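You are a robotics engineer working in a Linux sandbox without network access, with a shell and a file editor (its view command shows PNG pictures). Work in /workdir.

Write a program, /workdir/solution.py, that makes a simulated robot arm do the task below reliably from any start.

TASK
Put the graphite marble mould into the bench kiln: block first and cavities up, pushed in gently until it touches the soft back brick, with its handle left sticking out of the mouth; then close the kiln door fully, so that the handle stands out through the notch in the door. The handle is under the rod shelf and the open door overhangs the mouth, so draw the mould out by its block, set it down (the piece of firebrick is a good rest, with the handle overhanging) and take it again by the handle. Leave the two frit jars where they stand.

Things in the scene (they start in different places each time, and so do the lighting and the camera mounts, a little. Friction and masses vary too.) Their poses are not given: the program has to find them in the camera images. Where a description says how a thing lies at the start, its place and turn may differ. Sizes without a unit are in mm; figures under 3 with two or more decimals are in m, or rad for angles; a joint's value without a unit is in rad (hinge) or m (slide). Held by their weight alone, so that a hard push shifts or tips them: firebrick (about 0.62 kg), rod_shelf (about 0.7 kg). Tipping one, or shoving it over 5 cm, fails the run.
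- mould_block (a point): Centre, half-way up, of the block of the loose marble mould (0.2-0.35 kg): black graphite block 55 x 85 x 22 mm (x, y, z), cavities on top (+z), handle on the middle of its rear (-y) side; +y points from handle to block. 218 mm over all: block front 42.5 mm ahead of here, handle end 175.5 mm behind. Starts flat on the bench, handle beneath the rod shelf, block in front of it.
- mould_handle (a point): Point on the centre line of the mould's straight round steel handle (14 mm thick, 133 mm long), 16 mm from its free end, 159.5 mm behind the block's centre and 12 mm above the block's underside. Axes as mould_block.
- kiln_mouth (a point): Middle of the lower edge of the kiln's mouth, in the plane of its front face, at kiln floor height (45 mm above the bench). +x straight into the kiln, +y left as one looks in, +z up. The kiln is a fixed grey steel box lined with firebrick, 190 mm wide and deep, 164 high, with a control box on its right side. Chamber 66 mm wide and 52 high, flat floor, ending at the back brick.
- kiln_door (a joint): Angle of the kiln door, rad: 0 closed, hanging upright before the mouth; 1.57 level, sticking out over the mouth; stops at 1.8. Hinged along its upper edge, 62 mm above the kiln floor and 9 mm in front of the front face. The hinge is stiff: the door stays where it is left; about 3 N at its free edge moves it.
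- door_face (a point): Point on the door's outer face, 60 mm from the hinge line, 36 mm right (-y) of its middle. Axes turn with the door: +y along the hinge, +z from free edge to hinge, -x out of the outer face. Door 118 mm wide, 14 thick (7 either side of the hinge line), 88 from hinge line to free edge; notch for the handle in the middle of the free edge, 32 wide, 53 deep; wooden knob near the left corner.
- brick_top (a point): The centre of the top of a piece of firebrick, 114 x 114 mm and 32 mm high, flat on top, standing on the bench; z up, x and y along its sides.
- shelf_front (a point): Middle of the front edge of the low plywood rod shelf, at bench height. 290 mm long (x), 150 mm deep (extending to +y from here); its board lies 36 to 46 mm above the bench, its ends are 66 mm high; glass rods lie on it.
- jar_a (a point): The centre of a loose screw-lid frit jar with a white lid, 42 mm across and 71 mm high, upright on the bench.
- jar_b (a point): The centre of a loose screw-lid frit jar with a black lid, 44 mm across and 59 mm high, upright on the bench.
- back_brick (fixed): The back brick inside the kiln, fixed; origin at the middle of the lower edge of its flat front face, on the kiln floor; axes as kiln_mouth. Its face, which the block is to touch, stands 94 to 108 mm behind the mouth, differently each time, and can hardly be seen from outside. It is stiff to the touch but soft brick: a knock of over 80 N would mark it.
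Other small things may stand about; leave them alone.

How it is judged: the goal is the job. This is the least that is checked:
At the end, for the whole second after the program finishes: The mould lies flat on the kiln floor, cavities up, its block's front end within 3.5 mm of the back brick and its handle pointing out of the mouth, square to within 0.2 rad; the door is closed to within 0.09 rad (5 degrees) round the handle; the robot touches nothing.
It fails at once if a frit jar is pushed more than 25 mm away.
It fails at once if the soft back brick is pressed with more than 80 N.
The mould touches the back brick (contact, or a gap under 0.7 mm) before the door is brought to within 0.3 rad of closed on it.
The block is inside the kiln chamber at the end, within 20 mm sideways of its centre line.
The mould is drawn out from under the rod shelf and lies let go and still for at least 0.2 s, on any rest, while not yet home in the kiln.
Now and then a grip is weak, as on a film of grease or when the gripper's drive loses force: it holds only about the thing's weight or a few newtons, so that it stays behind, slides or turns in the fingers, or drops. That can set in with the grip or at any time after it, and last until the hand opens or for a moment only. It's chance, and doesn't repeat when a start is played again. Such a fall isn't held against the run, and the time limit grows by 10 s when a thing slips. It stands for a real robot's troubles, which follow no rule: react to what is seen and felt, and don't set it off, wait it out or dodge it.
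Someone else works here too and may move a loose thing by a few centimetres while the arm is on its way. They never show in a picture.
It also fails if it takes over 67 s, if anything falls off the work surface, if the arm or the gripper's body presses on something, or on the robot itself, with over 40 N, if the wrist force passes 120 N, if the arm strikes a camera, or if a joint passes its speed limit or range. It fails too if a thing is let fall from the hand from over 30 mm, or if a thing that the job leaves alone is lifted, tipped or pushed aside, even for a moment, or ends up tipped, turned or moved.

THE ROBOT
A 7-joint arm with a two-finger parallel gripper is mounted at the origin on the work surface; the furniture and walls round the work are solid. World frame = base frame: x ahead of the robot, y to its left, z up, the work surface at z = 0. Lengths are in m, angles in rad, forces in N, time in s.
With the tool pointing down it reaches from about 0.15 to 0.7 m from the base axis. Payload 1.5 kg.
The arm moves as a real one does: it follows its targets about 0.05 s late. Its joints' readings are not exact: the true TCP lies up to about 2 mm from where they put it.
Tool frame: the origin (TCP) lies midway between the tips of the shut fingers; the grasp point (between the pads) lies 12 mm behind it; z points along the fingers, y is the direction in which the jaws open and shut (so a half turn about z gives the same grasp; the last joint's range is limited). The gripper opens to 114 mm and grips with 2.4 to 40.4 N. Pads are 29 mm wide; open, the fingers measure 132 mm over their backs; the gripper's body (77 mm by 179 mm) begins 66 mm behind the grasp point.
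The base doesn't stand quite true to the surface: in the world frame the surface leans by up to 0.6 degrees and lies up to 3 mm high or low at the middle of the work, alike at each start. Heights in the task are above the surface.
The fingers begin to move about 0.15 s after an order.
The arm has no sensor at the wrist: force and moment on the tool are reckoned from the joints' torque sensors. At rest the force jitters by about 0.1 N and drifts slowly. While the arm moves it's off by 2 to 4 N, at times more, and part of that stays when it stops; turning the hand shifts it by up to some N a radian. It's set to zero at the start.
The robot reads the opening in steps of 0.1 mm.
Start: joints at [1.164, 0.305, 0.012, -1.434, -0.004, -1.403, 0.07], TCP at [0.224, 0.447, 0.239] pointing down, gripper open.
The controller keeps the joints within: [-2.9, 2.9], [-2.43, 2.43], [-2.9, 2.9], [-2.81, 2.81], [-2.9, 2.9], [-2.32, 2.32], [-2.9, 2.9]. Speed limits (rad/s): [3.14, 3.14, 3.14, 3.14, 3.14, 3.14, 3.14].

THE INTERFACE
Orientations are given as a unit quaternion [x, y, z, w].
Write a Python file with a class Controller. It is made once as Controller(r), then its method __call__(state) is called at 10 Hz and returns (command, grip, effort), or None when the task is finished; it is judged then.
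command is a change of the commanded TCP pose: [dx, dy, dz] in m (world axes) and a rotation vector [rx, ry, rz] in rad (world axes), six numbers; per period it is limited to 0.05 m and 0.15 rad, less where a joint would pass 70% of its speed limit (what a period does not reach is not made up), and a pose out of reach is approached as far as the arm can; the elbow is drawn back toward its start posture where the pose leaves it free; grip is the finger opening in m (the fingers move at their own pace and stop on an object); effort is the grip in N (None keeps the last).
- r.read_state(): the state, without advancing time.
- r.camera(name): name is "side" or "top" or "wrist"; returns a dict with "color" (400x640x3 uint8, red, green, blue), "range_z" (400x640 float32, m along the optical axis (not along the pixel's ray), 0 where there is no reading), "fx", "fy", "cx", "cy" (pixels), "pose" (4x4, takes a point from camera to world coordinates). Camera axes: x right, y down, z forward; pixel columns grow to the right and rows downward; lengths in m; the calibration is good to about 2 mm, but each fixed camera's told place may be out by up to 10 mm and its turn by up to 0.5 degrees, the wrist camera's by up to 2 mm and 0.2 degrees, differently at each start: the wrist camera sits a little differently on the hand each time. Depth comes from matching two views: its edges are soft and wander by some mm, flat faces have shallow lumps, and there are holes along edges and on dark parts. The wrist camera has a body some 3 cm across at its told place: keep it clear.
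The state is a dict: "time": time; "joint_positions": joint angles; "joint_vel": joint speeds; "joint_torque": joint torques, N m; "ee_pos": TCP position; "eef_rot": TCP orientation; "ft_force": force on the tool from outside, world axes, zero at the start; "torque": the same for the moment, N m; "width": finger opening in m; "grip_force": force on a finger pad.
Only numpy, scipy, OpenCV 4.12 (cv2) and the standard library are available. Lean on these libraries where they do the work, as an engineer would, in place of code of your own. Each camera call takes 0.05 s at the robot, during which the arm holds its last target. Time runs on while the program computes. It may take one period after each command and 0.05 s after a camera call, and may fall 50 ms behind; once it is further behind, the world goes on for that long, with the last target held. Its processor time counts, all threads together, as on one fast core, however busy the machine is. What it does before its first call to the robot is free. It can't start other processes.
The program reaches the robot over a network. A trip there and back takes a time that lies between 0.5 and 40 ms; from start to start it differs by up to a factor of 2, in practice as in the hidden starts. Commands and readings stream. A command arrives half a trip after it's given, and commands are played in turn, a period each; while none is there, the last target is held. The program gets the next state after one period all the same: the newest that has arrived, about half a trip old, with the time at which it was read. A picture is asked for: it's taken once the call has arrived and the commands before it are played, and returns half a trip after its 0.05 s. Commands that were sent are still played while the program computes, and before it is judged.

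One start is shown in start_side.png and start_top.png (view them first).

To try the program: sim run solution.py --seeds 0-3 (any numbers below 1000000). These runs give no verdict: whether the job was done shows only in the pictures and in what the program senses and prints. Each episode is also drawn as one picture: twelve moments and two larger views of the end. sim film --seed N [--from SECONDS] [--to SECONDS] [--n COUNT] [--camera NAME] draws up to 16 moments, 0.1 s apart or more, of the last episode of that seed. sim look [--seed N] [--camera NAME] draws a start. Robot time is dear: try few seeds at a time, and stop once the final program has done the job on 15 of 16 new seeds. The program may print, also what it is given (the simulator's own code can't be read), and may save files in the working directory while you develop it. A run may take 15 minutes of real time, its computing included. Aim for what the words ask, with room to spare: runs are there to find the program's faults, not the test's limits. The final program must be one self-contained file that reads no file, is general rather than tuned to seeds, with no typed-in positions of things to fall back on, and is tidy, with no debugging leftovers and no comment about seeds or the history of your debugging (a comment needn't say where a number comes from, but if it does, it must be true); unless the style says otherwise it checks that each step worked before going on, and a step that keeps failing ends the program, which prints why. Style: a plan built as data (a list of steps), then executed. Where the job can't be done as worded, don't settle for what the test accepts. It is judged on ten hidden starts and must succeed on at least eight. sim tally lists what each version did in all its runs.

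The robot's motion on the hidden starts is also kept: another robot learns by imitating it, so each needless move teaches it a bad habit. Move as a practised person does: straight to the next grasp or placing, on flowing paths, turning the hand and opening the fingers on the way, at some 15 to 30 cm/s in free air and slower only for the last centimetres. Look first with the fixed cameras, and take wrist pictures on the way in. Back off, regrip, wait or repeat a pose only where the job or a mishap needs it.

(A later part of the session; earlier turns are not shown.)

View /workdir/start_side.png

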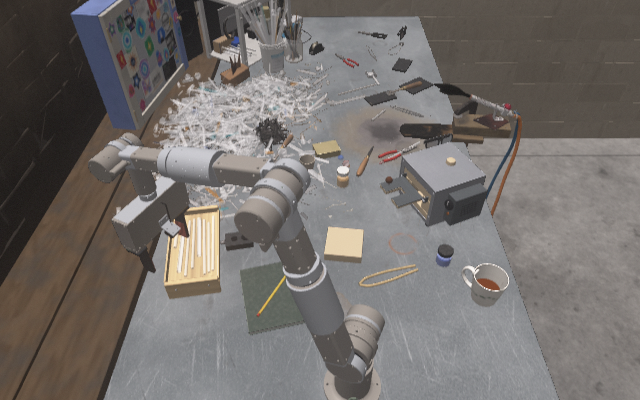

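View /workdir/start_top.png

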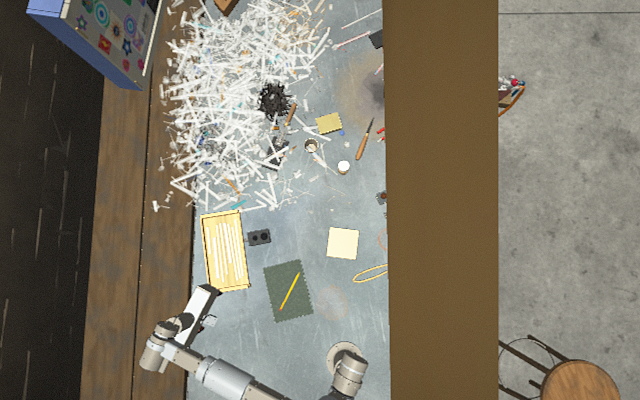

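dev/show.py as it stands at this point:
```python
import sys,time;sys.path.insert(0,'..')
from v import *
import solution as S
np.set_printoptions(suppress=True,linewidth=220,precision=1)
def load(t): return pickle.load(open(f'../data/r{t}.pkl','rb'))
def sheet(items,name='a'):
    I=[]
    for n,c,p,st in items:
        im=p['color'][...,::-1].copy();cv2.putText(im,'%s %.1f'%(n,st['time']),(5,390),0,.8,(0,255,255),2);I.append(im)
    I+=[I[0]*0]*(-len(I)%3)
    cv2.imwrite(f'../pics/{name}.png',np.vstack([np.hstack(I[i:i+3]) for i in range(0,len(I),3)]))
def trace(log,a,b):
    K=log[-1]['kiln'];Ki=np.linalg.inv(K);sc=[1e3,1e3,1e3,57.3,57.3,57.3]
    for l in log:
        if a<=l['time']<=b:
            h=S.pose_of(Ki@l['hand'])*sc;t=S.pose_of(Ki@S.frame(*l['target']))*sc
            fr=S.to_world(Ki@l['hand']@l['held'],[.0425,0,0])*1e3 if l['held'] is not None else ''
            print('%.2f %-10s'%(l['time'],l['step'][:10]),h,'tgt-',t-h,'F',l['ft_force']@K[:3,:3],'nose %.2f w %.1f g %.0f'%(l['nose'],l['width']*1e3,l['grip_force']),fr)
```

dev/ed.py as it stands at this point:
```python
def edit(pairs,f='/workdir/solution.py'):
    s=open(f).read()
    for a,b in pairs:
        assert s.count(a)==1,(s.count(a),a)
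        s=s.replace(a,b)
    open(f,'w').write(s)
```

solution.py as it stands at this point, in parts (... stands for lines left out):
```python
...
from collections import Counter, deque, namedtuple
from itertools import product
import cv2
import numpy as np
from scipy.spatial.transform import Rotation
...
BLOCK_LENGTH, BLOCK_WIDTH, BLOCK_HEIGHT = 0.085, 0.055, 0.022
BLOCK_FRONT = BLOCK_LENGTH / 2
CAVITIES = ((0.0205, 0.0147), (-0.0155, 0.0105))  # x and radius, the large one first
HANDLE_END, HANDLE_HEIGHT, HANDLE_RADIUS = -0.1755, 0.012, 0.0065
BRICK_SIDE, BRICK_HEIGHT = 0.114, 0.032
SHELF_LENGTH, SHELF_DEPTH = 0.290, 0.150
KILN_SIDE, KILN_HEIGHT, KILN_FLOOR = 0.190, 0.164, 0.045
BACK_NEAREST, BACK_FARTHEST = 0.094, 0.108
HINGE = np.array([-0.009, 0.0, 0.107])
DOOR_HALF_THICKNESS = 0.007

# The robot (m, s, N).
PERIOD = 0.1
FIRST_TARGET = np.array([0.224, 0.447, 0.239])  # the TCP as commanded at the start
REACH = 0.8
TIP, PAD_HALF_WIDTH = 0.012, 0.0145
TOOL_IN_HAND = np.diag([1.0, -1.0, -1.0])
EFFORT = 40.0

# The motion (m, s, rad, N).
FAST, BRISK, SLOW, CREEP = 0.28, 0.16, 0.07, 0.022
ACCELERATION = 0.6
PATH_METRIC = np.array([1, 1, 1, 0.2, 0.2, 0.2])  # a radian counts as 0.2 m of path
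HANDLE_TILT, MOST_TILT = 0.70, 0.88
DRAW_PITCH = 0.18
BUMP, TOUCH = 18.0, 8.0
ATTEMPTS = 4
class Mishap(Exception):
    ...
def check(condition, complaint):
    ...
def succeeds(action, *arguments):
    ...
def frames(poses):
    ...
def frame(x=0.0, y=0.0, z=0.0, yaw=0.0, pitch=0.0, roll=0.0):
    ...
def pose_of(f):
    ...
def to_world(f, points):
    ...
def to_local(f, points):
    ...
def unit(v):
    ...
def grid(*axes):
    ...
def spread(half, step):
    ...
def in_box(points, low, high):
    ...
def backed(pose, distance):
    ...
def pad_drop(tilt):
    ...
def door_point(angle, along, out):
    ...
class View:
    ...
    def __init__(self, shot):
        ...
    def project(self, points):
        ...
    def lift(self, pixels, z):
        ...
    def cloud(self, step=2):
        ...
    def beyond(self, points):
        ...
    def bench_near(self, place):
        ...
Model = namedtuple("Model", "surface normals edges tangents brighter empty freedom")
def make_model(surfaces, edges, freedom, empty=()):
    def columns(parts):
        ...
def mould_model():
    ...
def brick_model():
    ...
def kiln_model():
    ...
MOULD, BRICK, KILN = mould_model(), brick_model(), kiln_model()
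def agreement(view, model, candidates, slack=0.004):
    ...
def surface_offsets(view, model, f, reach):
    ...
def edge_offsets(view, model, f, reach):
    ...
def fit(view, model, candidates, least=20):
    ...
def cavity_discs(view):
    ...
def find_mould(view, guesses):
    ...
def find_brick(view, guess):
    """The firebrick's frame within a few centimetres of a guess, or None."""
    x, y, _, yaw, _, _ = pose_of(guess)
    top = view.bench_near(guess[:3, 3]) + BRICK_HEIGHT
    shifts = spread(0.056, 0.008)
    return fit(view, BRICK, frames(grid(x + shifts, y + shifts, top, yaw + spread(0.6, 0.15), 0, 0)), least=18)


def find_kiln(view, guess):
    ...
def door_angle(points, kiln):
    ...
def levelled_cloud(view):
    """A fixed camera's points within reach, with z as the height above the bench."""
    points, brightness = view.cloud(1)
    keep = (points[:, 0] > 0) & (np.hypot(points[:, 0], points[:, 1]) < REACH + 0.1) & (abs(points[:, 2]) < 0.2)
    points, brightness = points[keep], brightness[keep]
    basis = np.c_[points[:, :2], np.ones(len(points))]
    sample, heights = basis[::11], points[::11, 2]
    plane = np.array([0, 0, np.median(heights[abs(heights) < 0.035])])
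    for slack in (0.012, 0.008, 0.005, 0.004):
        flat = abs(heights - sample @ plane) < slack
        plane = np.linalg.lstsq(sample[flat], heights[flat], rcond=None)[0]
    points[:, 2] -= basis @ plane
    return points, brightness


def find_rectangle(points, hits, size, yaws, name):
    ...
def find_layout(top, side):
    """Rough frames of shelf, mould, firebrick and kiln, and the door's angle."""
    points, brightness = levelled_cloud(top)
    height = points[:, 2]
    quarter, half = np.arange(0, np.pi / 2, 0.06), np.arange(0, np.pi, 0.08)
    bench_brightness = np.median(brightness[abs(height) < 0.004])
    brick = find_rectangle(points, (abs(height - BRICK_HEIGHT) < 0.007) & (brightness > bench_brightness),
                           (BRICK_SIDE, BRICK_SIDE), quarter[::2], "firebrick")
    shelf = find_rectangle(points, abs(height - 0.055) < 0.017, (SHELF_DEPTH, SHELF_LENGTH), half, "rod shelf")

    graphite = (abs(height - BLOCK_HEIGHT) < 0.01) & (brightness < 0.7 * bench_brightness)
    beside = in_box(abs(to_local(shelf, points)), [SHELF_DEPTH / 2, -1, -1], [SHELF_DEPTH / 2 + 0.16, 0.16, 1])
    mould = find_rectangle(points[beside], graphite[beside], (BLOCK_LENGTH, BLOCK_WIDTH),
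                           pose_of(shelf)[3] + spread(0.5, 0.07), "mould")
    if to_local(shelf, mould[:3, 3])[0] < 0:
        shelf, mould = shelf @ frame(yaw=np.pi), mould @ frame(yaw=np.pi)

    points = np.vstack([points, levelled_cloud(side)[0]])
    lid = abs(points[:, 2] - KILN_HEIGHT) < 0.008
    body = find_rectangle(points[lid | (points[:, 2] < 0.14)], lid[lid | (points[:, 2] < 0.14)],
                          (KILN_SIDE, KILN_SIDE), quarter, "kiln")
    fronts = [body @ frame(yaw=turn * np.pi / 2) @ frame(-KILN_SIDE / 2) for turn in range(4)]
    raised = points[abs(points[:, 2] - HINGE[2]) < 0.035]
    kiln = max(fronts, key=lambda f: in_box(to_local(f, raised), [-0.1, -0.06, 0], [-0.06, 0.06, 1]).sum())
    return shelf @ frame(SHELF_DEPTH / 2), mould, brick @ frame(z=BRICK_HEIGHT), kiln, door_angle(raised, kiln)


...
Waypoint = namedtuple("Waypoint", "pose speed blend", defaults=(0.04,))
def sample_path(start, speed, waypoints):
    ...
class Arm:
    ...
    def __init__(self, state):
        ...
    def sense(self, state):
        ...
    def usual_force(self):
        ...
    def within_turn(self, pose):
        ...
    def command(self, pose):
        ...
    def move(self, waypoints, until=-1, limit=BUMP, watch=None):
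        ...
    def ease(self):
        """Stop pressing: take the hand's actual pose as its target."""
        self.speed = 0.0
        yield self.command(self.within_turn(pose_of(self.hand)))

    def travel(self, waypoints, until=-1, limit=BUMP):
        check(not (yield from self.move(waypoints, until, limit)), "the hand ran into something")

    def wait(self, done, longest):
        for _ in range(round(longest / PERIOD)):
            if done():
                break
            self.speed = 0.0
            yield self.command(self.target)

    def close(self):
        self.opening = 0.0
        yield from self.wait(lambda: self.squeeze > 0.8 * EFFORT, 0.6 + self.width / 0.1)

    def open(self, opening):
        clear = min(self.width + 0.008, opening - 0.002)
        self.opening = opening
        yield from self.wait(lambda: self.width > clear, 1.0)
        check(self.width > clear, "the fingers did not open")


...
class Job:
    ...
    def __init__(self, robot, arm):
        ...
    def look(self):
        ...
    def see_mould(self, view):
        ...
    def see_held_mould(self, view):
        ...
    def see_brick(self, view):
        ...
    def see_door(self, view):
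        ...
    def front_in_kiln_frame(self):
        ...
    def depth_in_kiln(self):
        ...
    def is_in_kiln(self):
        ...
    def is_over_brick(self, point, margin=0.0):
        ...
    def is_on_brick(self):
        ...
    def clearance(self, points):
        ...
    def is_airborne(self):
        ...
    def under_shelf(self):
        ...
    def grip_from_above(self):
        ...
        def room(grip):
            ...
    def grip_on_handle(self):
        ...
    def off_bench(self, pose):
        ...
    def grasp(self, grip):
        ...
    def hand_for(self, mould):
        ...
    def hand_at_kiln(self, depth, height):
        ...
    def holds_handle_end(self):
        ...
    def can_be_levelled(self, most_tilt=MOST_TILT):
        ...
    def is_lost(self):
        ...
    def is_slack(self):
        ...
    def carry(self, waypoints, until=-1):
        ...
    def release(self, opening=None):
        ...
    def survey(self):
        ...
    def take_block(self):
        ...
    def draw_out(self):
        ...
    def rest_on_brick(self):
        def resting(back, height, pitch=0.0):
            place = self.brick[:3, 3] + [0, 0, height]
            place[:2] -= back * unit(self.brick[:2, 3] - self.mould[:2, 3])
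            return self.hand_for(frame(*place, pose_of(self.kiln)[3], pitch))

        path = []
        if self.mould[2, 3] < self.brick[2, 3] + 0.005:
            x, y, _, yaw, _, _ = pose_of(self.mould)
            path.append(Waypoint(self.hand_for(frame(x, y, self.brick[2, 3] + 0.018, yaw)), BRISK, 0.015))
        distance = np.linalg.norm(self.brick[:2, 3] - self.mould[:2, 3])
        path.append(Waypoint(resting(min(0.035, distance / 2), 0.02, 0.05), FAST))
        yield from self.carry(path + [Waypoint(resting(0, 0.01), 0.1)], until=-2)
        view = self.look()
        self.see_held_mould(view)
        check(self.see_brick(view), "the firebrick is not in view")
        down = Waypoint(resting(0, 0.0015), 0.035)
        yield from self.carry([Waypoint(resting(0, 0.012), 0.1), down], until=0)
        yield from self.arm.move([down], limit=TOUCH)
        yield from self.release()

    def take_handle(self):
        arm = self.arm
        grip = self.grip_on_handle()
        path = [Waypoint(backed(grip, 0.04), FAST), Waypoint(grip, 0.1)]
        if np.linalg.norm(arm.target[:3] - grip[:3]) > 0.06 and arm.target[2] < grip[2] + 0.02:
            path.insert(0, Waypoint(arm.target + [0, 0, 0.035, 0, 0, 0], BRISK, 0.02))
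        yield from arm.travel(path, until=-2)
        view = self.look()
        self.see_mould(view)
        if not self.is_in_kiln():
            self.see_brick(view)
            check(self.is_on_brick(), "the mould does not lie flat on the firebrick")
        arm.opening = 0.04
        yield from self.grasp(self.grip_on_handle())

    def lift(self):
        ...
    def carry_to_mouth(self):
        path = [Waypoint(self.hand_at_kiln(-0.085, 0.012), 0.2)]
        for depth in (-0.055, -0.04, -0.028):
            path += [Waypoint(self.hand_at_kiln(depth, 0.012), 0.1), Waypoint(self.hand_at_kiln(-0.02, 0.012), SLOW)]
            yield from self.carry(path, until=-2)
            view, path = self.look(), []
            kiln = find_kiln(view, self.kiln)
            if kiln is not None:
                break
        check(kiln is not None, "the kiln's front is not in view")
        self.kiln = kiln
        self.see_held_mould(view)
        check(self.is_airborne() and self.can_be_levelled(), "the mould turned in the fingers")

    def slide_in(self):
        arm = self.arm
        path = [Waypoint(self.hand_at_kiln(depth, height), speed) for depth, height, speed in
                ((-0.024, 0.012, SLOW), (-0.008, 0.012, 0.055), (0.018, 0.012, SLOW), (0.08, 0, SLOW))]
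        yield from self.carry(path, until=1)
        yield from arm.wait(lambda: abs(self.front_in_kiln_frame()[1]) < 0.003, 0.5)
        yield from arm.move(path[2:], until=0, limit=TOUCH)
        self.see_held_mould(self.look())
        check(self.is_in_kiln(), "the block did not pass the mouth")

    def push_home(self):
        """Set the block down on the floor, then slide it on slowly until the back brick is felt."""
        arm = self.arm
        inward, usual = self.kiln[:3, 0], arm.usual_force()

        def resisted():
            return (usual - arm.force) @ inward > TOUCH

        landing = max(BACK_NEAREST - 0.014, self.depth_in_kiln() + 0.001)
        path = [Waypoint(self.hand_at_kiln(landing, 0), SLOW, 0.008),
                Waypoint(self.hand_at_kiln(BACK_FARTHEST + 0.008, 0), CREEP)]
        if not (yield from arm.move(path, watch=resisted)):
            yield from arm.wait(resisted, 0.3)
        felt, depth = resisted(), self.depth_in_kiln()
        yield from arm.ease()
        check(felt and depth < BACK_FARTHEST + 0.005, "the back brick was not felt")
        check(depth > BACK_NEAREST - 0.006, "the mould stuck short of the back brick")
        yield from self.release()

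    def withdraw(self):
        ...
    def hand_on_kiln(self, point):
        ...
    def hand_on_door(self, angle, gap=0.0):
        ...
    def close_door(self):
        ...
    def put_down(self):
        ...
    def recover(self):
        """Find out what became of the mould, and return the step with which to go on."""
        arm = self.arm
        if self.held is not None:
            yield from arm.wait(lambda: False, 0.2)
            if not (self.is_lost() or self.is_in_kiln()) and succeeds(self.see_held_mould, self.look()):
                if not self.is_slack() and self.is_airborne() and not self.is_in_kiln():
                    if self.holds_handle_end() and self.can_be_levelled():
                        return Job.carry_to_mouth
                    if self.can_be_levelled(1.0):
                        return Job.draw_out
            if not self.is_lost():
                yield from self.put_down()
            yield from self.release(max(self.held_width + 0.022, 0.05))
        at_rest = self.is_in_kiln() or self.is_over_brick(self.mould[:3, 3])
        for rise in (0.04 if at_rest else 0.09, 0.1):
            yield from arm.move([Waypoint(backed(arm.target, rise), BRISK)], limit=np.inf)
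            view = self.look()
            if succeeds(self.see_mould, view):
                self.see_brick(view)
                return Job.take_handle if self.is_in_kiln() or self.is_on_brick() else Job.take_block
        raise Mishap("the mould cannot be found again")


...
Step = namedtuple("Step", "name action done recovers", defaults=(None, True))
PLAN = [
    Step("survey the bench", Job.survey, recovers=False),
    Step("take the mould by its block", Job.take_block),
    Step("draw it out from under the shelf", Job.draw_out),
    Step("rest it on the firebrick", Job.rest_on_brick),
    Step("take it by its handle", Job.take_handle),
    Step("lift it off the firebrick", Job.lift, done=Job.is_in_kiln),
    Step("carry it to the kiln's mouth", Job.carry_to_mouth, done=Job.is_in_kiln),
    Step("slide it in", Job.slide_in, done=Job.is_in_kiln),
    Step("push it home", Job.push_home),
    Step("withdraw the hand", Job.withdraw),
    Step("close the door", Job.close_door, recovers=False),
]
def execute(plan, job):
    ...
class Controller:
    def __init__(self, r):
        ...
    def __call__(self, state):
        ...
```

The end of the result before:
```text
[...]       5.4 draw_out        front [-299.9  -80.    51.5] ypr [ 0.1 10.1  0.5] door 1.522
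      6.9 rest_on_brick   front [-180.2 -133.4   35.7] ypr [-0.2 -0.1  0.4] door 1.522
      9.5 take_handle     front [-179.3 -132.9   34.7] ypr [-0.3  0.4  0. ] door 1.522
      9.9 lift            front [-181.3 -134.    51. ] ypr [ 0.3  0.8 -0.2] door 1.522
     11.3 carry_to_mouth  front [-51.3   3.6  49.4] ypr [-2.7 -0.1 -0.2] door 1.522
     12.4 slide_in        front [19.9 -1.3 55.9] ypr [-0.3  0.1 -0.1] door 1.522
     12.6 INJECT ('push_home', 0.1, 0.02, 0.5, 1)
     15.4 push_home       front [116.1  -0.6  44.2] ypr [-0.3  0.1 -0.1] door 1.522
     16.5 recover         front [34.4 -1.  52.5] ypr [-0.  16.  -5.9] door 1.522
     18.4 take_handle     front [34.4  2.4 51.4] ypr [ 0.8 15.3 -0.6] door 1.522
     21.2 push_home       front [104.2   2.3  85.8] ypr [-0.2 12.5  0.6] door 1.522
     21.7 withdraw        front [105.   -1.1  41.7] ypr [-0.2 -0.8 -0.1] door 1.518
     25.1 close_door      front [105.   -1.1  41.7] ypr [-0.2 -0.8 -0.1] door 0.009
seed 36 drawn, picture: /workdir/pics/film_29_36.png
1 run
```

```bash
cd /workdir/dev; python3 - <<'E'
from show import *
import glob
np.set_printoptions(precision=2)
for f in sorted(glob.glob('../data/r*.pkl')):
  l,p=pickle.load(open(f,'rb'));V=np.abs([x['joint_vel'] for x in l]);i,j=np.unravel_index(V.argmax(),V.shape);Q=np.array([x['joint_positions'] for x in l]);r=np.array([np.hypot(*x['ee_pos'][:2]) for x in l])
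  print(f[-10:-4],'vmax %.2f j%d %s'%(V.max(),j+1,l[i]['step']),'rmax %.3f q4max %.2f'%(r.max(),Q[:,3].max()),np.abs(Q).max(0),'brick',[x['brick'][:2,3] for x in l if x['brick'] is not None][0],'mould',l[0]['mould'][:2,3], 'd brick',np.linalg.norm(l[0]['brick'][:2,3]-l[-1]['brick'][:2,3]).round(3))
log,pics=pickle.load(open('../data/ex0.pkl','rb'))
p=[x for x in pics if x[0]=='overbrick'][0][2];v=S.View(p)
print(S.agreement(v,S.BRICK,S.frame(.465,.112,.032,-.054)[None]),S.find_brick(v,S.frame(.505,.1,.032,0)))
E
```

```text
011156 vmax 1.79 j7 take_handle rmax 0.603 q4max -1.28 [1.16 0.76 0.39 2.03 0.88 1.4  2.51] brick [ 0.42 -0.01] mould [0.5  0.32] d brick 0.01
012963 vmax 1.25 j7 take_handle rmax 0.618 q4max -1.29 [1.17 0.88 0.32 1.82 0.68 1.4  2.44] brick [0.46 0.09] mould [0.45 0.35] d brick 0.005
015190 vmax 1.47 j7 take_handle rmax 0.706 q4max -0.81 [1.16 0.94 0.31 1.93 0.72 1.43 2.5 ] brick [0.44 0.08] mould [0.62 0.34] d brick 0.014
079121 vmax 1.16 j7 rest_on_brick rmax 0.644 q4max -1.01 [1.16 1.01 0.32 1.8  0.6  1.5  2.47] brick [0.47 0.12] mould [0.54 0.32] d brick 0.009
165916 vmax 1.51 j7 take_handle rmax 0.639 q4max -1.16 [1.16 0.84 0.35 1.94 0.81 1.4  2.5 ] brick [0.42 0.08] mould [0.56 0.28] d brick 0.008
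169680 vmax 1.28 j7 take_handle rmax 0.643 q4max -1.11 [1.17 0.96 0.37 1.85 0.64 1.41 2.46] brick [0.46 0.05] mould [0.44 0.29] d brick 0.004
183187 vmax 1.31 j7 take_handle rmax 0.646 q4max -1.10 [1.16 0.89 0.29 1.84 0.65 1.4  2.45] brick [0.46 0.1 ] mould [0.53 0.35] d brick 0.02
274773 vmax 1.75 j7 take_handle rmax 0.636 q4max -1.14 [1.19 0.82 0.42 2.01 0.91 1.4  2.49] brick [0.43 0.05] mould [0.53 0.34] d brick 0.006
284753 vmax 1.58 j7 take_handle rmax 0.621 q4max -1.21 [1.16 0.81 0.37 1.95 0.84 1.4  2.5 ] brick [0.41 0.1 ] mould [0.51 0.34] d brick 0.013
436189 vmax 1.70 j7 take_handle rmax 0.579 q4max -1.37 [1.16 0.72 0.36 1.98 0.84 1.4  2.47] brick [ 0.43 -0.02] mould [0.48 0.3 ] d brick 0.003
530514 vmax 1.22 j7 rest_on_brick rmax 0.633 q4max -1.06 [1.16 0.98 0.35 1.77 0.63 1.66 2.45] brick [0.49 0.11] mould [0.49 0.32] d brick 0.015
564833 vmax 1.93 j7 take_handle rmax 0.598 q4max -1.37 [1.17 0.71 0.4  2.19 0.72 1.4  2.42] brick [0.43 0.01] mould [0.45 0.34] d brick 0.014
566133 vmax 1.66 j7 take_handle rmax 0.612 q4max -1.23 [1.16 0.78 0.34 2.01 0.79 1.4  2.51] brick [0.42 0.01] mould [0.54 0.27] d brick 0.014
612952 vmax 1.54 j7 take_handle rmax 0.612 q4max -1.38 [1.16 0.8  0.36 1.89 0.72 1.4  2.45] brick [0.46 0.02] mould [0.47 0.31] d brick 0.012
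644381 vmax 1.85 j7 take_handle rmax 0.611 q4max -1.26 [1.16 0.77 0.41 2.04 0.94 1.4  2.44] brick [ 0.46 -0.07] mould [0.5  0.34] d brick 0.007
743032 vmax 1.36 j7 take_handle rmax 0.628 q4max -1.26 [1.17 0.89 0.35 1.8  0.67 1.4  2.41] brick [0.48 0.02] mould [0.46 0.32] d brick 0.006
766968 vmax 1.38 j7 take_handle rmax 0.723 q4max -0.72 [1.16 0.96 0.26 1.94 0.61 1.48 2.52] brick [0.43 0.08] mould [0.62 0.36] d brick 0.016
769362 vmax 1.67 j7 take_handle rmax 0.589 q4max -1.31 [1.17 0.74 0.36 1.95 0.82 1.4  2.45] brick [0.45 0.01] mould [0.47 0.35] d brick 0.006
945826 vmax 1.28 j7 take_handle rmax 0.605 q4max -1.41 [1.17 0.85 0.35 1.83 0.72 1.4  2.45] brick [0.46 0.08] mould [0.46 0.31] d brick 0.003
(array([25]), array([0])) [[ 1.    0.06 -0.    0.46]
 [-0.06  1.    0.    0.11]
 [ 0.   -0.    1.    0.03]
 [ 0.    0.    0.    1.  ]]
```

```bash
cd /workdir/dev; python3 - <<'E'
from ed import edit
s=open('../solution.py').read()
def between(a,b): return s[s.index(a):s.index(b)]
edit([
("Waypoint(backed(grip, 0.04), FAST)","Waypoint(backed(grip, 0.04), CARRY)"),
("FAST, BRISK, SLOW, CREEP = 0.28, 0.16, 0.07, 0.022","FAST, CARRY, BRISK, EASY, SLOW, CREEP = 0.28, 0.23, 0.16, 0.1, 0.07, 0.022"),
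("self.hand_at_kiln(-0.085, 0.012), 0.2)","self.hand_at_kiln(-0.085, 0.012), CARRY)"),
("shifts = spread(0.056, 0.008)","shifts = spread(0.064, 0.008)"),
('''    """A fixed camera's points within reach, with z as the height above the bench."""''',
 '''    """A fixed camera's points within reach, z above the bench, and their brightness over the bench's."""'''),
("    return points, brightness\n","    return points, brightness / np.median(brightness[abs(points[:, 2]) < 0.004])\n"),
(between("    points, brightness = levelled_cloud(top)","    fronts = ["),
'''    points, brightness = levelled_cloud(top)
    shelf = find_rectangle(points, abs(points[:, 2] - 0.055) < 0.017, (SHELF_DEPTH, SHELF_LENGTH),
                           np.arange(0, np.pi, 0.08), "rod shelf")
    graphite = (abs(points[:, 2] - BLOCK_HEIGHT) < 0.01) & (brightness < 0.7)
    beside = in_box(abs(to_local(shelf, points)), [SHELF_DEPTH / 2, -1, -1], [SHELF_DEPTH / 2 + 0.16, 0.2, 1])
    mould = find_rectangle(points[beside], graphite[beside], (BLOCK_LENGTH, BLOCK_WIDTH),
                           pose_of(shelf)[3] + spread(0.5, 0.07), "mould")
    if to_local(shelf, mould[:3, 3])[0] < 0:
        shelf, mould = shelf @ frame(yaw=np.pi), mould @ frame(yaw=np.pi)

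    # Either camera's view of the firebrick and the kiln may be blocked, so both are used.
    points, brightness = (np.concatenate(pair) for pair in zip((points, brightness), levelled_cloud(side)))
    brick = find_rectangle(points, (abs(points[:, 2] - BRICK_HEIGHT) < 0.007) & (brightness > 1),
                           (BRICK_SIDE, BRICK_SIDE), np.arange(0, np.pi / 2, 0.12), "firebrick")
    lid = abs(points[:, 2] - KILN_HEIGHT) < 0.008
    telling = lid | (points[:, 2] < 0.14)
    body = find_rectangle(points[telling], lid[telling], (KILN_SIDE, KILN_SIDE), np.arange(0, np.pi / 2, 0.06), "kiln")
'''),
("""    def wait(self, done, longest):
        for _ in range(round(longest / PERIOD)):
            if done():""","""    def wait(self, longest, done=None):
        for _ in range(round(longest / PERIOD)):
            if done and done():"""),
("self.wait(lambda: self.squeeze > 0.8 * EFFORT, 0.6 + self.width / 0.1)","self.wait(0.6 + self.width / FINGER_SPEED, lambda: self.squeeze > 0.8 * EFFORT)"),
("EFFORT = 40.0","EFFORT, FINGER_SPEED = 40.0, 0.1"),
("self.wait(lambda: self.width > clear, 1.0)","self.wait(1.0, lambda: self.width > clear)"),
("arm.wait(lambda: abs(self.front_in_kiln_frame()[1]) < 0.003, 0.5)","arm.wait(0.5, lambda: abs(self.front_in_kiln_frame()[1]) < 0.003)"),
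("arm.wait(lambda: False, 0.2)","arm.wait(0.2)"),
("""watch=resisted)):
            yield from arm.wait(resisted, 0.3)""","""watch=lambda: resisted() or self.is_lost())):
            yield from arm.wait(0.3, resisted)"""),
("BACK_NEAREST - 0.014","BACK_NEAREST - 0.009"),
("""        check(self.see_brick(view), "the firebrick is not in view")
""","""        if not self.see_brick(view):
            yield from self.carry([Waypoint(resting(0, 0.09), BRISK)])
            check(self.see_brick(self.look()), "the firebrick is not in view")
"""),
("""                        return Job.draw_out
""","""                        return Job.rest_on_brick if self.holds_handle_end() else Job.draw_out
"""),
])
s=open('../solution.py').read()
import re
s,n=re.subn(r", 0\.1\)(?=[\],])",", EASY)",s);print(n)
open('../solution.py','w').write(s)
E
grep -n "EASY" ../solution.py; sed -n '/^class Job/,$p' ../solution.py
```

```text
6
45:FAST, CARRY, BRISK, EASY, SLOW, CREEP = 0.28, 0.23, 0.16, 0.1, 0.07, 0.022
672:            yield from arm.travel([Waypoint(backed(grip, height), speed), Waypoint(grip, EASY)], until=0)
709:        yield from self.carry(path + [Waypoint(resting(0, 0.01), EASY)], until=-2)
716:        yield from self.carry([Waypoint(resting(0, 0.012), EASY), down], until=0)
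723:        path = [Waypoint(backed(grip, 0.04), CARRY), Waypoint(grip, EASY)]
737:        yield from self.carry([Waypoint(lifted, SLOW, 0.01), Waypoint(self.hand_at_kiln(-0.08, 0.02), EASY)], until=0)
744:            path += [Waypoint(self.hand_at_kiln(depth, 0.012), EASY), Waypoint(self.hand_at_kiln(-0.02, 0.012), SLOW)]
class Job:
    """What is known of the scene, and the steps of the plan."""

    def __init__(self, robot, arm):
        self.robot, self.arm = robot, arm
        self.shelf = self.mould = self.brick = self.kiln = self.door = None
        self.hand_in_camera = None
        self.bench = 0.0
        self.held = None  # the mould in the hand's frame, while it is held
        self.held_width = 0.0

    # Looking

    def look(self):
        return View(self.robot.camera("wrist"))

    def see_mould(self, view):
        """Find the mould where it lies: near where it was, or in the kiln with only its handle showing."""
        guesses = self.mould @ frames(grid(spread(0.02, 0.002), spread(0.012, 0.002), 0, 0, 0, 0))
        if self.depth_in_kiln() > -0.03:
            lying = []
            for depth in np.arange(0.006, 0.114, 0.003):
                tipped = np.arcsin((KILN_FLOOR + 0.005) / (BLOCK_FRONT - HANDLE_END - depth))
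                sills = frames(grid(0, spread(0.005, 0.0025), KILN_FLOOR, spread(0.06, 0.03), [0, tipped], 0))
                lying.append(self.kiln @ sills @ frame(depth - BLOCK_FRONT))
            guesses = np.concatenate([guesses, *lying])
        found = find_mould(view, guesses)
        check(found is not None, "the mould is not in view")
        self.mould = found

    def see_held_mould(self, view):
        """Find the mould in the hand, where it may have turned or slid."""
        hand = view.camera @ self.hand_in_camera
        turns = frames(grid(0, 0, 0, 0, np.arange(-0.39, 0.2, 0.015), 0))
        slides = frames(grid(np.arange(-0.042, 0.016, 0.003), 0, 0, 0, 0, 0))
        found = find_mould(view, (hand @ turns[:, None] @ self.held @ slides).reshape(-1, 4, 4))
        check(found is not None, "the mould is not in the hand")
        self.mould, self.held = found, np.linalg.inv(hand) @ found

    def see_brick(self, view):
        found = find_brick(view, self.brick)
        self.brick = self.brick if found is None else found
        return found is not None

    def see_door(self, view):
        points = view.cloud()[0]
        fingers = in_box(to_local(view.camera @ self.hand_in_camera, points), [-0.04, -0.1, -0.016], [0.022, 0.1, 1])
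        self.door = door_angle(points[~fingers], self.kiln)

    # Where the mould is

    def front_in_kiln_frame(self):
        mould = self.mould if self.held is None else self.arm.hand @ self.held
        return to_local(self.kiln, to_world(mould, [BLOCK_FRONT, 0, 0]))

    def depth_in_kiln(self):
        return self.front_in_kiln_frame()[0]

    def is_in_kiln(self):
        x, y, z = self.front_in_kiln_frame()
        return x > 0.004 and abs(y) < 0.015 and z > KILN_FLOOR - 0.018

    def is_over_brick(self, point, margin=0.0):
        return abs(to_local(self.brick, point)[:2]).max() < BRICK_SIDE / 2 + margin

    def is_on_brick(self):
        return (self.is_over_brick(self.mould[:3, 3], -0.015) and self.mould[2, 2] > np.cos(0.08)
                and abs(self.mould[2, 3] - self.brick[2, 3]) < 0.006)

    def clearance(self, points):
        """How far the nearest of the points is from the firebrick or the bench."""
        local = to_local(self.brick, points)
        off_brick = np.maximum(abs(local[:, :2]).max(axis=1) - BRICK_SIDE / 2, local[:, 2])
        return min(off_brick.min(), points[:, 2].min() - self.bench)

    def is_airborne(self):
        underside = grid(np.linspace(-1, 1, 9) * BLOCK_FRONT, np.linspace(-1, 1, 7) * BLOCK_WIDTH / 2, 0)
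        return self.clearance(to_world(self.mould, underside)) > 0.005

    def under_shelf(self):
        """The length of handle that may still be under the shelf."""
        x, y, _ = to_local(self.shelf, to_world(self.mould, [HANDLE_END, 0, 0]))
        length = 0.016 - x if abs(y) < SHELF_LENGTH / 2 + 0.02 else 0
        return min(length, -HANDLE_END - BLOCK_FRONT)

    # Holding

    def grip_from_above(self):
        """Pose and opening for a grip on the block near the balance point, or else the nearest grip
        along the mould that leaves the hand clear of the open door and the firebrick."""
        _, _, _, yaw, pitch, roll = pose_of(self.mould)
        grips = [(np.r_[to_world(self.mould, [x, 0, 0.0175]), yaw, max(pitch, 0), roll], BLOCK_WIDTH + 0.017)
                 for x in (-0.015, -0.027, 0, 0.014, 0.027)]
        grips += [(self.off_bench(np.r_[to_world(self.mould, [x, 0, HANDLE_HEIGHT]), yaw, 0.2, 0]), 0.027)
                  for x in np.arange(-0.07, -0.165, -0.01)]

        def room(grip):
            pose, opening = grip
            backs = np.array([-1, 1]) * (opening / 2 + 0.01)
            fingers = to_world(frame(*pose), grid(np.linspace(-1, 1, 5) * PAD_HALF_WIDTH, backs, [-TIP, 0.01]))
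            return min(self.clearance(fingers + [0, 0, 0.002]), -0.15 - to_local(self.kiln, pose[:3])[0], 0.003)

        return max(grips, key=room)

    def grip_on_handle(self):
        """Near its end and leaning back, so that the hand stays clear of the open door."""
        point = to_world(self.mould, [HANDLE_END + 0.019, 0, HANDLE_HEIGHT])
        return self.off_bench(np.r_[point, pose_of(self.mould)[3], HANDLE_TILT, 0])

    def off_bench(self, pose):
        """The pose, raised if need be so that the pads clear the bench or the firebrick."""
        ground = self.brick[2, 3] if self.is_over_brick(pose[:3], 0.015) else self.bench
        return np.r_[pose[:2], max(pose[2], ground + pad_drop(pose[4]) + 0.002), pose[3:]]

    def grasp(self, grip):
        """The last centimetres down to a grip, and the closing of the fingers."""
        arm = self.arm
        yield from arm.travel([Waypoint(backed(grip, 0.024), 0.13, 0.008), Waypoint(grip, SLOW)], limit=12.0)
        yield from arm.close()
        x, _, z, _, pitch, _ = pose_of(np.linalg.inv(arm.hand) @ self.mould)
        self.held, self.held_width = frame(x, 0, z, 0, pitch), arm.width  # the jaws centre and square it
        check(arm.width > 0.005, "the fingers closed on nothing")
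        check(arm.squeeze > 0.7 * EFFORT, "the grip has no force")

    def hand_for(self, mould):
        return pose_of(mould @ np.linalg.inv(self.held))

    def hand_at_kiln(self, depth, height):
        """The hand's pose that has the block's front `depth` inside the kiln, `height` off its floor."""
        pose = self.hand_for(self.kiln @ frame(depth - BLOCK_FRONT, 0, KILN_FLOOR + height))
        return np.r_[pose[:4], np.clip(pose[4], HANDLE_TILT - 0.04, MOST_TILT), 0]

    def holds_handle_end(self):
        return np.linalg.inv(self.held)[0, 3] < HANDLE_END + 0.035 and self.arm.target[4] > HANDLE_TILT - 0.1

    def can_be_levelled(self, most_tilt=MOST_TILT):
        return pose_of(np.linalg.inv(self.held))[4] < most_tilt

    def is_lost(self):
        return self.arm.width < 0.6 * self.held_width

    def is_slack(self):
        return self.is_lost() or self.arm.squeeze < 0.7 * EFFORT

    def carry(self, waypoints, until=-1):
        stopped = yield from self.arm.move(waypoints, until, watch=self.is_slack)
        self.mould = self.arm.hand @ self.held
        check(not stopped, "the grip failed or the mould struck something")

    def release(self, opening=None):
        self.mould, self.held = self.arm.hand @ self.held, None
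        yield from self.arm.open(opening or self.held_width + 0.022)

    # The steps

    def survey(self):
        top, side = (View(self.robot.camera(name)) for name in ("top", "side"))
        self.hand_in_camera = np.linalg.inv(self.look().camera) @ self.arm.hand
        self.shelf, self.mould, self.brick, self.kiln, self.door = find_layout(top, side)
        yield from ()

    def take_block(self):
        arm = self.arm
        for height, speed in ((0.11, FAST), (0.058, BRISK)):
            grip, arm.opening = self.grip_from_above()
            yield from arm.travel([Waypoint(backed(grip, height), speed), Waypoint(grip, EASY)], until=0)
            view = self.look()
            self.see_mould(view)
            self.bench = view.bench_near(self.mould[:3, 3])
        check(self.mould[2, 2] > 0.75, "the mould does not lie cavities up")
        grip, arm.opening = self.grip_from_above()
        yield from self.grasp(grip)

    def draw_out(self):
        """Out along the handle, nose rising to clear the firebrick while the handle's end stays low."""
        for _ in range(ATTEMPTS):
            under = self.under_shelf()
            if under <= 0:
                return
            end = frame(*to_world(self.mould, [HANDLE_END, 0, 0])[:2], self.bench, pose_of(self.mould)[3])
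            stations = [(under - 0.055, 0.002), (under + 0.008, 0.013), (under + 0.05, 0.022)]
            path = [Waypoint(self.hand_for(end @ frame(x, 0, z, 0, DRAW_PITCH) @ frame(-HANDLE_END)), BRISK)
                    for x, z in stations if x > 0]
            yield from self.carry(path, until=-2)
            view = self.look()
            self.see_held_mould(view)
            self.see_brick(view)
            self.mould = frame(*self.arm.target) @ self.held
        check(self.under_shelf() <= 0, "the handle stays under the shelf")

    def rest_on_brick(self):
        def resting(back, height, pitch=0.0):
            place = self.brick[:3, 3] + [0, 0, height]
            place[:2] -= back * unit(self.brick[:2, 3] - self.mould[:2, 3])
            return self.hand_for(frame(*place, pose_of(self.kiln)[3], pitch))

        path = []
        if self.mould[2, 3] < self.brick[2, 3] + 0.005:
            x, y, _, yaw, _, _ = pose_of(self.mould)
            path.append(Waypoint(self.hand_for(frame(x, y, self.brick[2, 3] + 0.018, yaw)), BRISK, 0.015))
        distance = np.linalg.norm(self.brick[:2, 3] - self.mould[:2, 3])
        path.append(Waypoint(resting(min(0.035, distance / 2), 0.02, 0.05), FAST))
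        yield from self.carry(path + [Waypoint(resting(0, 0.01), EASY)], until=-2)
        view = self.look()
        self.see_held_mould(view)
        if not self.see_brick(view):
            yield from self.carry([Waypoint(resting(0, 0.09), BRISK)])
            check(self.see_brick(self.look()), "the firebrick is not in view")
        down = Waypoint(resting(0, 0.0015), 0.035)
        yield from self.carry([Waypoint(resting(0, 0.012), EASY), down], until=0)
        yield from self.arm.move([down], limit=TOUCH)
        yield from self.release()

    def take_handle(self):
        arm = self.arm
        grip = self.grip_on_handle()
        path = [Waypoint(backed(grip, 0.04), CARRY), Waypoint(grip, EASY)]
        if np.linalg.norm(arm.target[:3] - grip[:3]) > 0.06 and arm.target[2] < grip[2] + 0.02:
            path.insert(0, Waypoint(arm.target + [0, 0, 0.035, 0, 0, 0], BRISK, 0.02))
        yield from arm.travel(path, until=-2)
        view = self.look()
        self.see_mould(view)
        if not self.is_in_kiln():
            self.see_brick(view)
            check(self.is_on_brick(), "the mould does not lie flat on the firebrick")
        arm.opening = 0.04
        yield from self.grasp(self.grip_on_handle())

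    def lift(self):
        lifted = self.arm.target + [0, 0, 0.022, 0, 0.03, 0]
        yield from self.carry([Waypoint(lifted, SLOW, 0.01), Waypoint(self.hand_at_kiln(-0.08, 0.02), EASY)], until=0)
        self.see_held_mould(self.look())
        check(self.is_airborne() and self.can_be_levelled(), "the mould turned in the fingers")

    def carry_to_mouth(self):
        path = [Waypoint(self.hand_at_kiln(-0.085, 0.012), CARRY)]
        for depth in (-0.055, -0.04, -0.028):
            path += [Waypoint(self.hand_at_kiln(depth, 0.012), EASY), Waypoint(self.hand_at_kiln(-0.02, 0.012), SLOW)]
            yield from self.carry(path, until=-2)
            view, path = self.look(), []
            kiln = find_kiln(view, self.kiln)
            if kiln is not None:
                break
        check(kiln is not None, "the kiln's front is not in view")
        self.kiln = kiln
        self.see_held_mould(view)
        check(self.is_airborne() and self.can_be_levelled(), "the mould turned in the fingers")

    def slide_in(self):
        arm = self.arm
        path = [Waypoint(self.hand_at_kiln(depth, height), speed) for depth, height, speed in
                ((-0.024, 0.012, SLOW), (-0.008, 0.012, 0.055), (0.018, 0.012, SLOW), (0.08, 0, SLOW))]
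        yield from self.carry(path, until=1)
        yield from arm.wait(0.5, lambda: abs(self.front_in_kiln_frame()[1]) < 0.003)
        yield from arm.move(path[2:], until=0, limit=TOUCH)
        self.see_held_mould(self.look())
        check(self.is_in_kiln(), "the block did not pass the mouth")

    def push_home(self):
        """Set the block down on the floor, then slide it on slowly until the back brick is felt."""
        arm = self.arm
        inward, usual = self.kiln[:3, 0], arm.usual_force()

        def resisted():
            return (usual - arm.force) @ inward > TOUCH

        landing = max(BACK_NEAREST - 0.009, self.depth_in_kiln() + 0.001)
        path = [Waypoint(self.hand_at_kiln(landing, 0), SLOW, 0.008),
                Waypoint(self.hand_at_kiln(BACK_FARTHEST + 0.008, 0), CREEP)]
        if not (yield from arm.move(path, watch=lambda: resisted() or self.is_lost())):
            yield from arm.wait(0.3, resisted)
        felt, depth = resisted(), self.depth_in_kiln()
        yield from arm.ease()
        check(felt and depth < BACK_FARTHEST + 0.005, "the back brick was not felt")
        check(depth > BACK_NEAREST - 0.006, "the mould stuck short of the back brick")
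        yield from self.release()

    def withdraw(self):
        arm = self.arm
        pushed_to, outside = self.depth_in_kiln(), self.hand_on_kiln([-0.13, 0, 0.088])
        yield from arm.travel([Waypoint(outside, BRISK, 0.015), Waypoint(outside + [0, 0, 0.04, 0, 0, 0], BRISK)],
                              until=0)
        view = self.look()
        self.see_mould(view)
        self.see_door(view)
        check(self.is_in_kiln() and self.depth_in_kiln() > pushed_to - 0.007 and self.mould[2, 2] > np.cos(0.08),
              "the mould did not stay home")

    def hand_on_kiln(self, point):
        return pose_of(self.kiln @ frame(*point, 0, HANDLE_TILT))

    def hand_on_door(self, angle, gap=0.0):
        """The shut fingertips against the right leaf of the door at this angle."""
        corner = PAD_HALF_WIDTH * abs(np.cos(angle + HANDLE_TILT))
        tip = door_point(angle, 0.066, DOOR_HALF_THICKNESS + corner + gap) + [0, -0.037, 0]
        return backed(self.hand_on_kiln(tip), TIP)

    def close_door(self):
        arm = self.arm
        arm.opening = 0.0
        above = self.hand_on_door(self.door, 0.016)
        path = [Waypoint(above, BRISK, 0.015)]
        if self.door > 0.8:
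            path.insert(0, Waypoint(self.hand_on_kiln([-0.13, -0.025, to_local(self.kiln, above[:3])[2]]), BRISK, 0.02))
        path += [Waypoint(self.hand_on_door(a), 0.09) for a in np.arange(self.door, 0.2, -0.15)]
        shut = Waypoint(self.hand_on_door(0, -0.004), CREEP)
        if not (yield from arm.move(path + [Waypoint(self.hand_on_door(0.1), SLOW), shut], until=-2, limit=15.0)):
            yield from arm.move([shut], limit=5.0)
        yield from arm.travel([Waypoint(backed(arm.target, 0.03) - np.r_[0.035 * self.kiln[:3, 0], 0, 0, 0], BRISK)],
                              limit=np.inf)
        self.see_door(self.look())
        check(self.door < 0.07, f"the door stays open by {self.door:.2f} rad")

    # After a mishap

    def put_down(self):
        """Lower the mould onto what lies beneath its block."""
        arm = self.arm
        ground = self.brick[2, 3] if self.is_over_brick(self.mould[:3, 3], 0.02) else self.bench
        ground, back = (self.kiln[2, 3] + KILN_FLOOR, 0) if self.is_in_kiln() else (ground, 0.005)
        along, _, height = np.linalg.inv(self.held)[:3, 3]
        tilt = min(arm.target[4], HANDLE_TILT) if along < -BLOCK_FRONT else 0
        low = np.r_[arm.target[:2] - back * self.mould[:2, 0], ground + height, arm.target[3], tilt, 0]
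        yield from arm.move([Waypoint(self.off_bench(low), SLOW)], limit=14.0)

    def recover(self):
        """Find out what became of the mould, and return the step with which to go on."""
        arm = self.arm
        if self.held is not None:
            yield from arm.wait(0.2)
            if not (self.is_lost() or self.is_in_kiln()) and succeeds(self.see_held_mould, self.look()):
                if not self.is_slack() and self.is_airborne() and not self.is_in_kiln():
                    if self.holds_handle_end() and self.can_be_levelled():
                        return Job.carry_to_mouth
                    if self.can_be_levelled(1.0):
                        return Job.rest_on_brick if self.holds_handle_end() else Job.draw_out
            if not self.is_lost():
                yield from self.put_down()
            yield from self.release(max(self.held_width + 0.022, 0.05))
        at_rest = self.is_in_kiln() or self.is_over_brick(self.mould[:3, 3])
        for rise in (0.04 if at_rest else 0.09, 0.1):
            yield from arm.move([Waypoint(backed(arm.target, rise), BRISK)], limit=np.inf)
            view = self.look()
            if succeeds(self.see_mould, view):
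                self.see_brick(view)
                return Job.take_handle if self.is_in_kiln() or self.is_on_brick() else Job.take_block
        raise Mishap("the mould cannot be found again")


# A step has a name, an action, a condition under which it is already done,
# and says whether a mishap in it calls for finding the mould again.
Step = namedtuple("Step", "name action done recovers", defaults=(None, True))
PLAN = [
    Step("survey the bench", Job.survey, recovers=False),
    Step("take the mould by its block", Job.take_block),
    Step("draw it out from under the shelf", Job.draw_out),
    Step("rest it on the firebrick", Job.rest_on_brick),
    Step("take it by its handle", Job.take_handle),
    Step("lift it off the firebrick", Job.lift, done=Job.is_in_kiln),
    Step("carry it to the kiln's mouth", Job.carry_to_mouth, done=Job.is_in_kiln),
    Step("slide it in", Job.slide_in, done=Job.is_in_kiln),
    Step("push it home", Job.push_home),
    Step("withdraw the hand", Job.withdraw),
    Step("close the door", Job.close_door, recovers=False),
]


def execute(plan, job):
    failures, index = Counter(), 0
    while index < len(plan):
        step = plan[index]
        try:
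            if not (step.done and step.done(job)):
                yield from step.action(job)
            index += 1
        except Mishap as mishap:
            failures[step.name] += 1
            print(f"Could not {step.name}: {mishap}.")
            check(failures[step.name] < ATTEMPTS, f"could not {step.name} in {ATTEMPTS} tries")
            if step.recovers:
                index = [s.action for s in plan].index((yield from job.recover()))


class Controller:
    def __init__(self, r):
        self.robot, self.arm, self.commands = r, None, None

    def __call__(self, state):
        if self.arm is None:
            self.arm = Arm(state)
            self.commands = execute(PLAN, Job(self.robot, self.arm))
        else:
            self.arm.sense(state)
        try:
            return next(self.commands, None)
        except Mishap as mishap:
            print(f"Stopped: {mishap}.")
            return None
```

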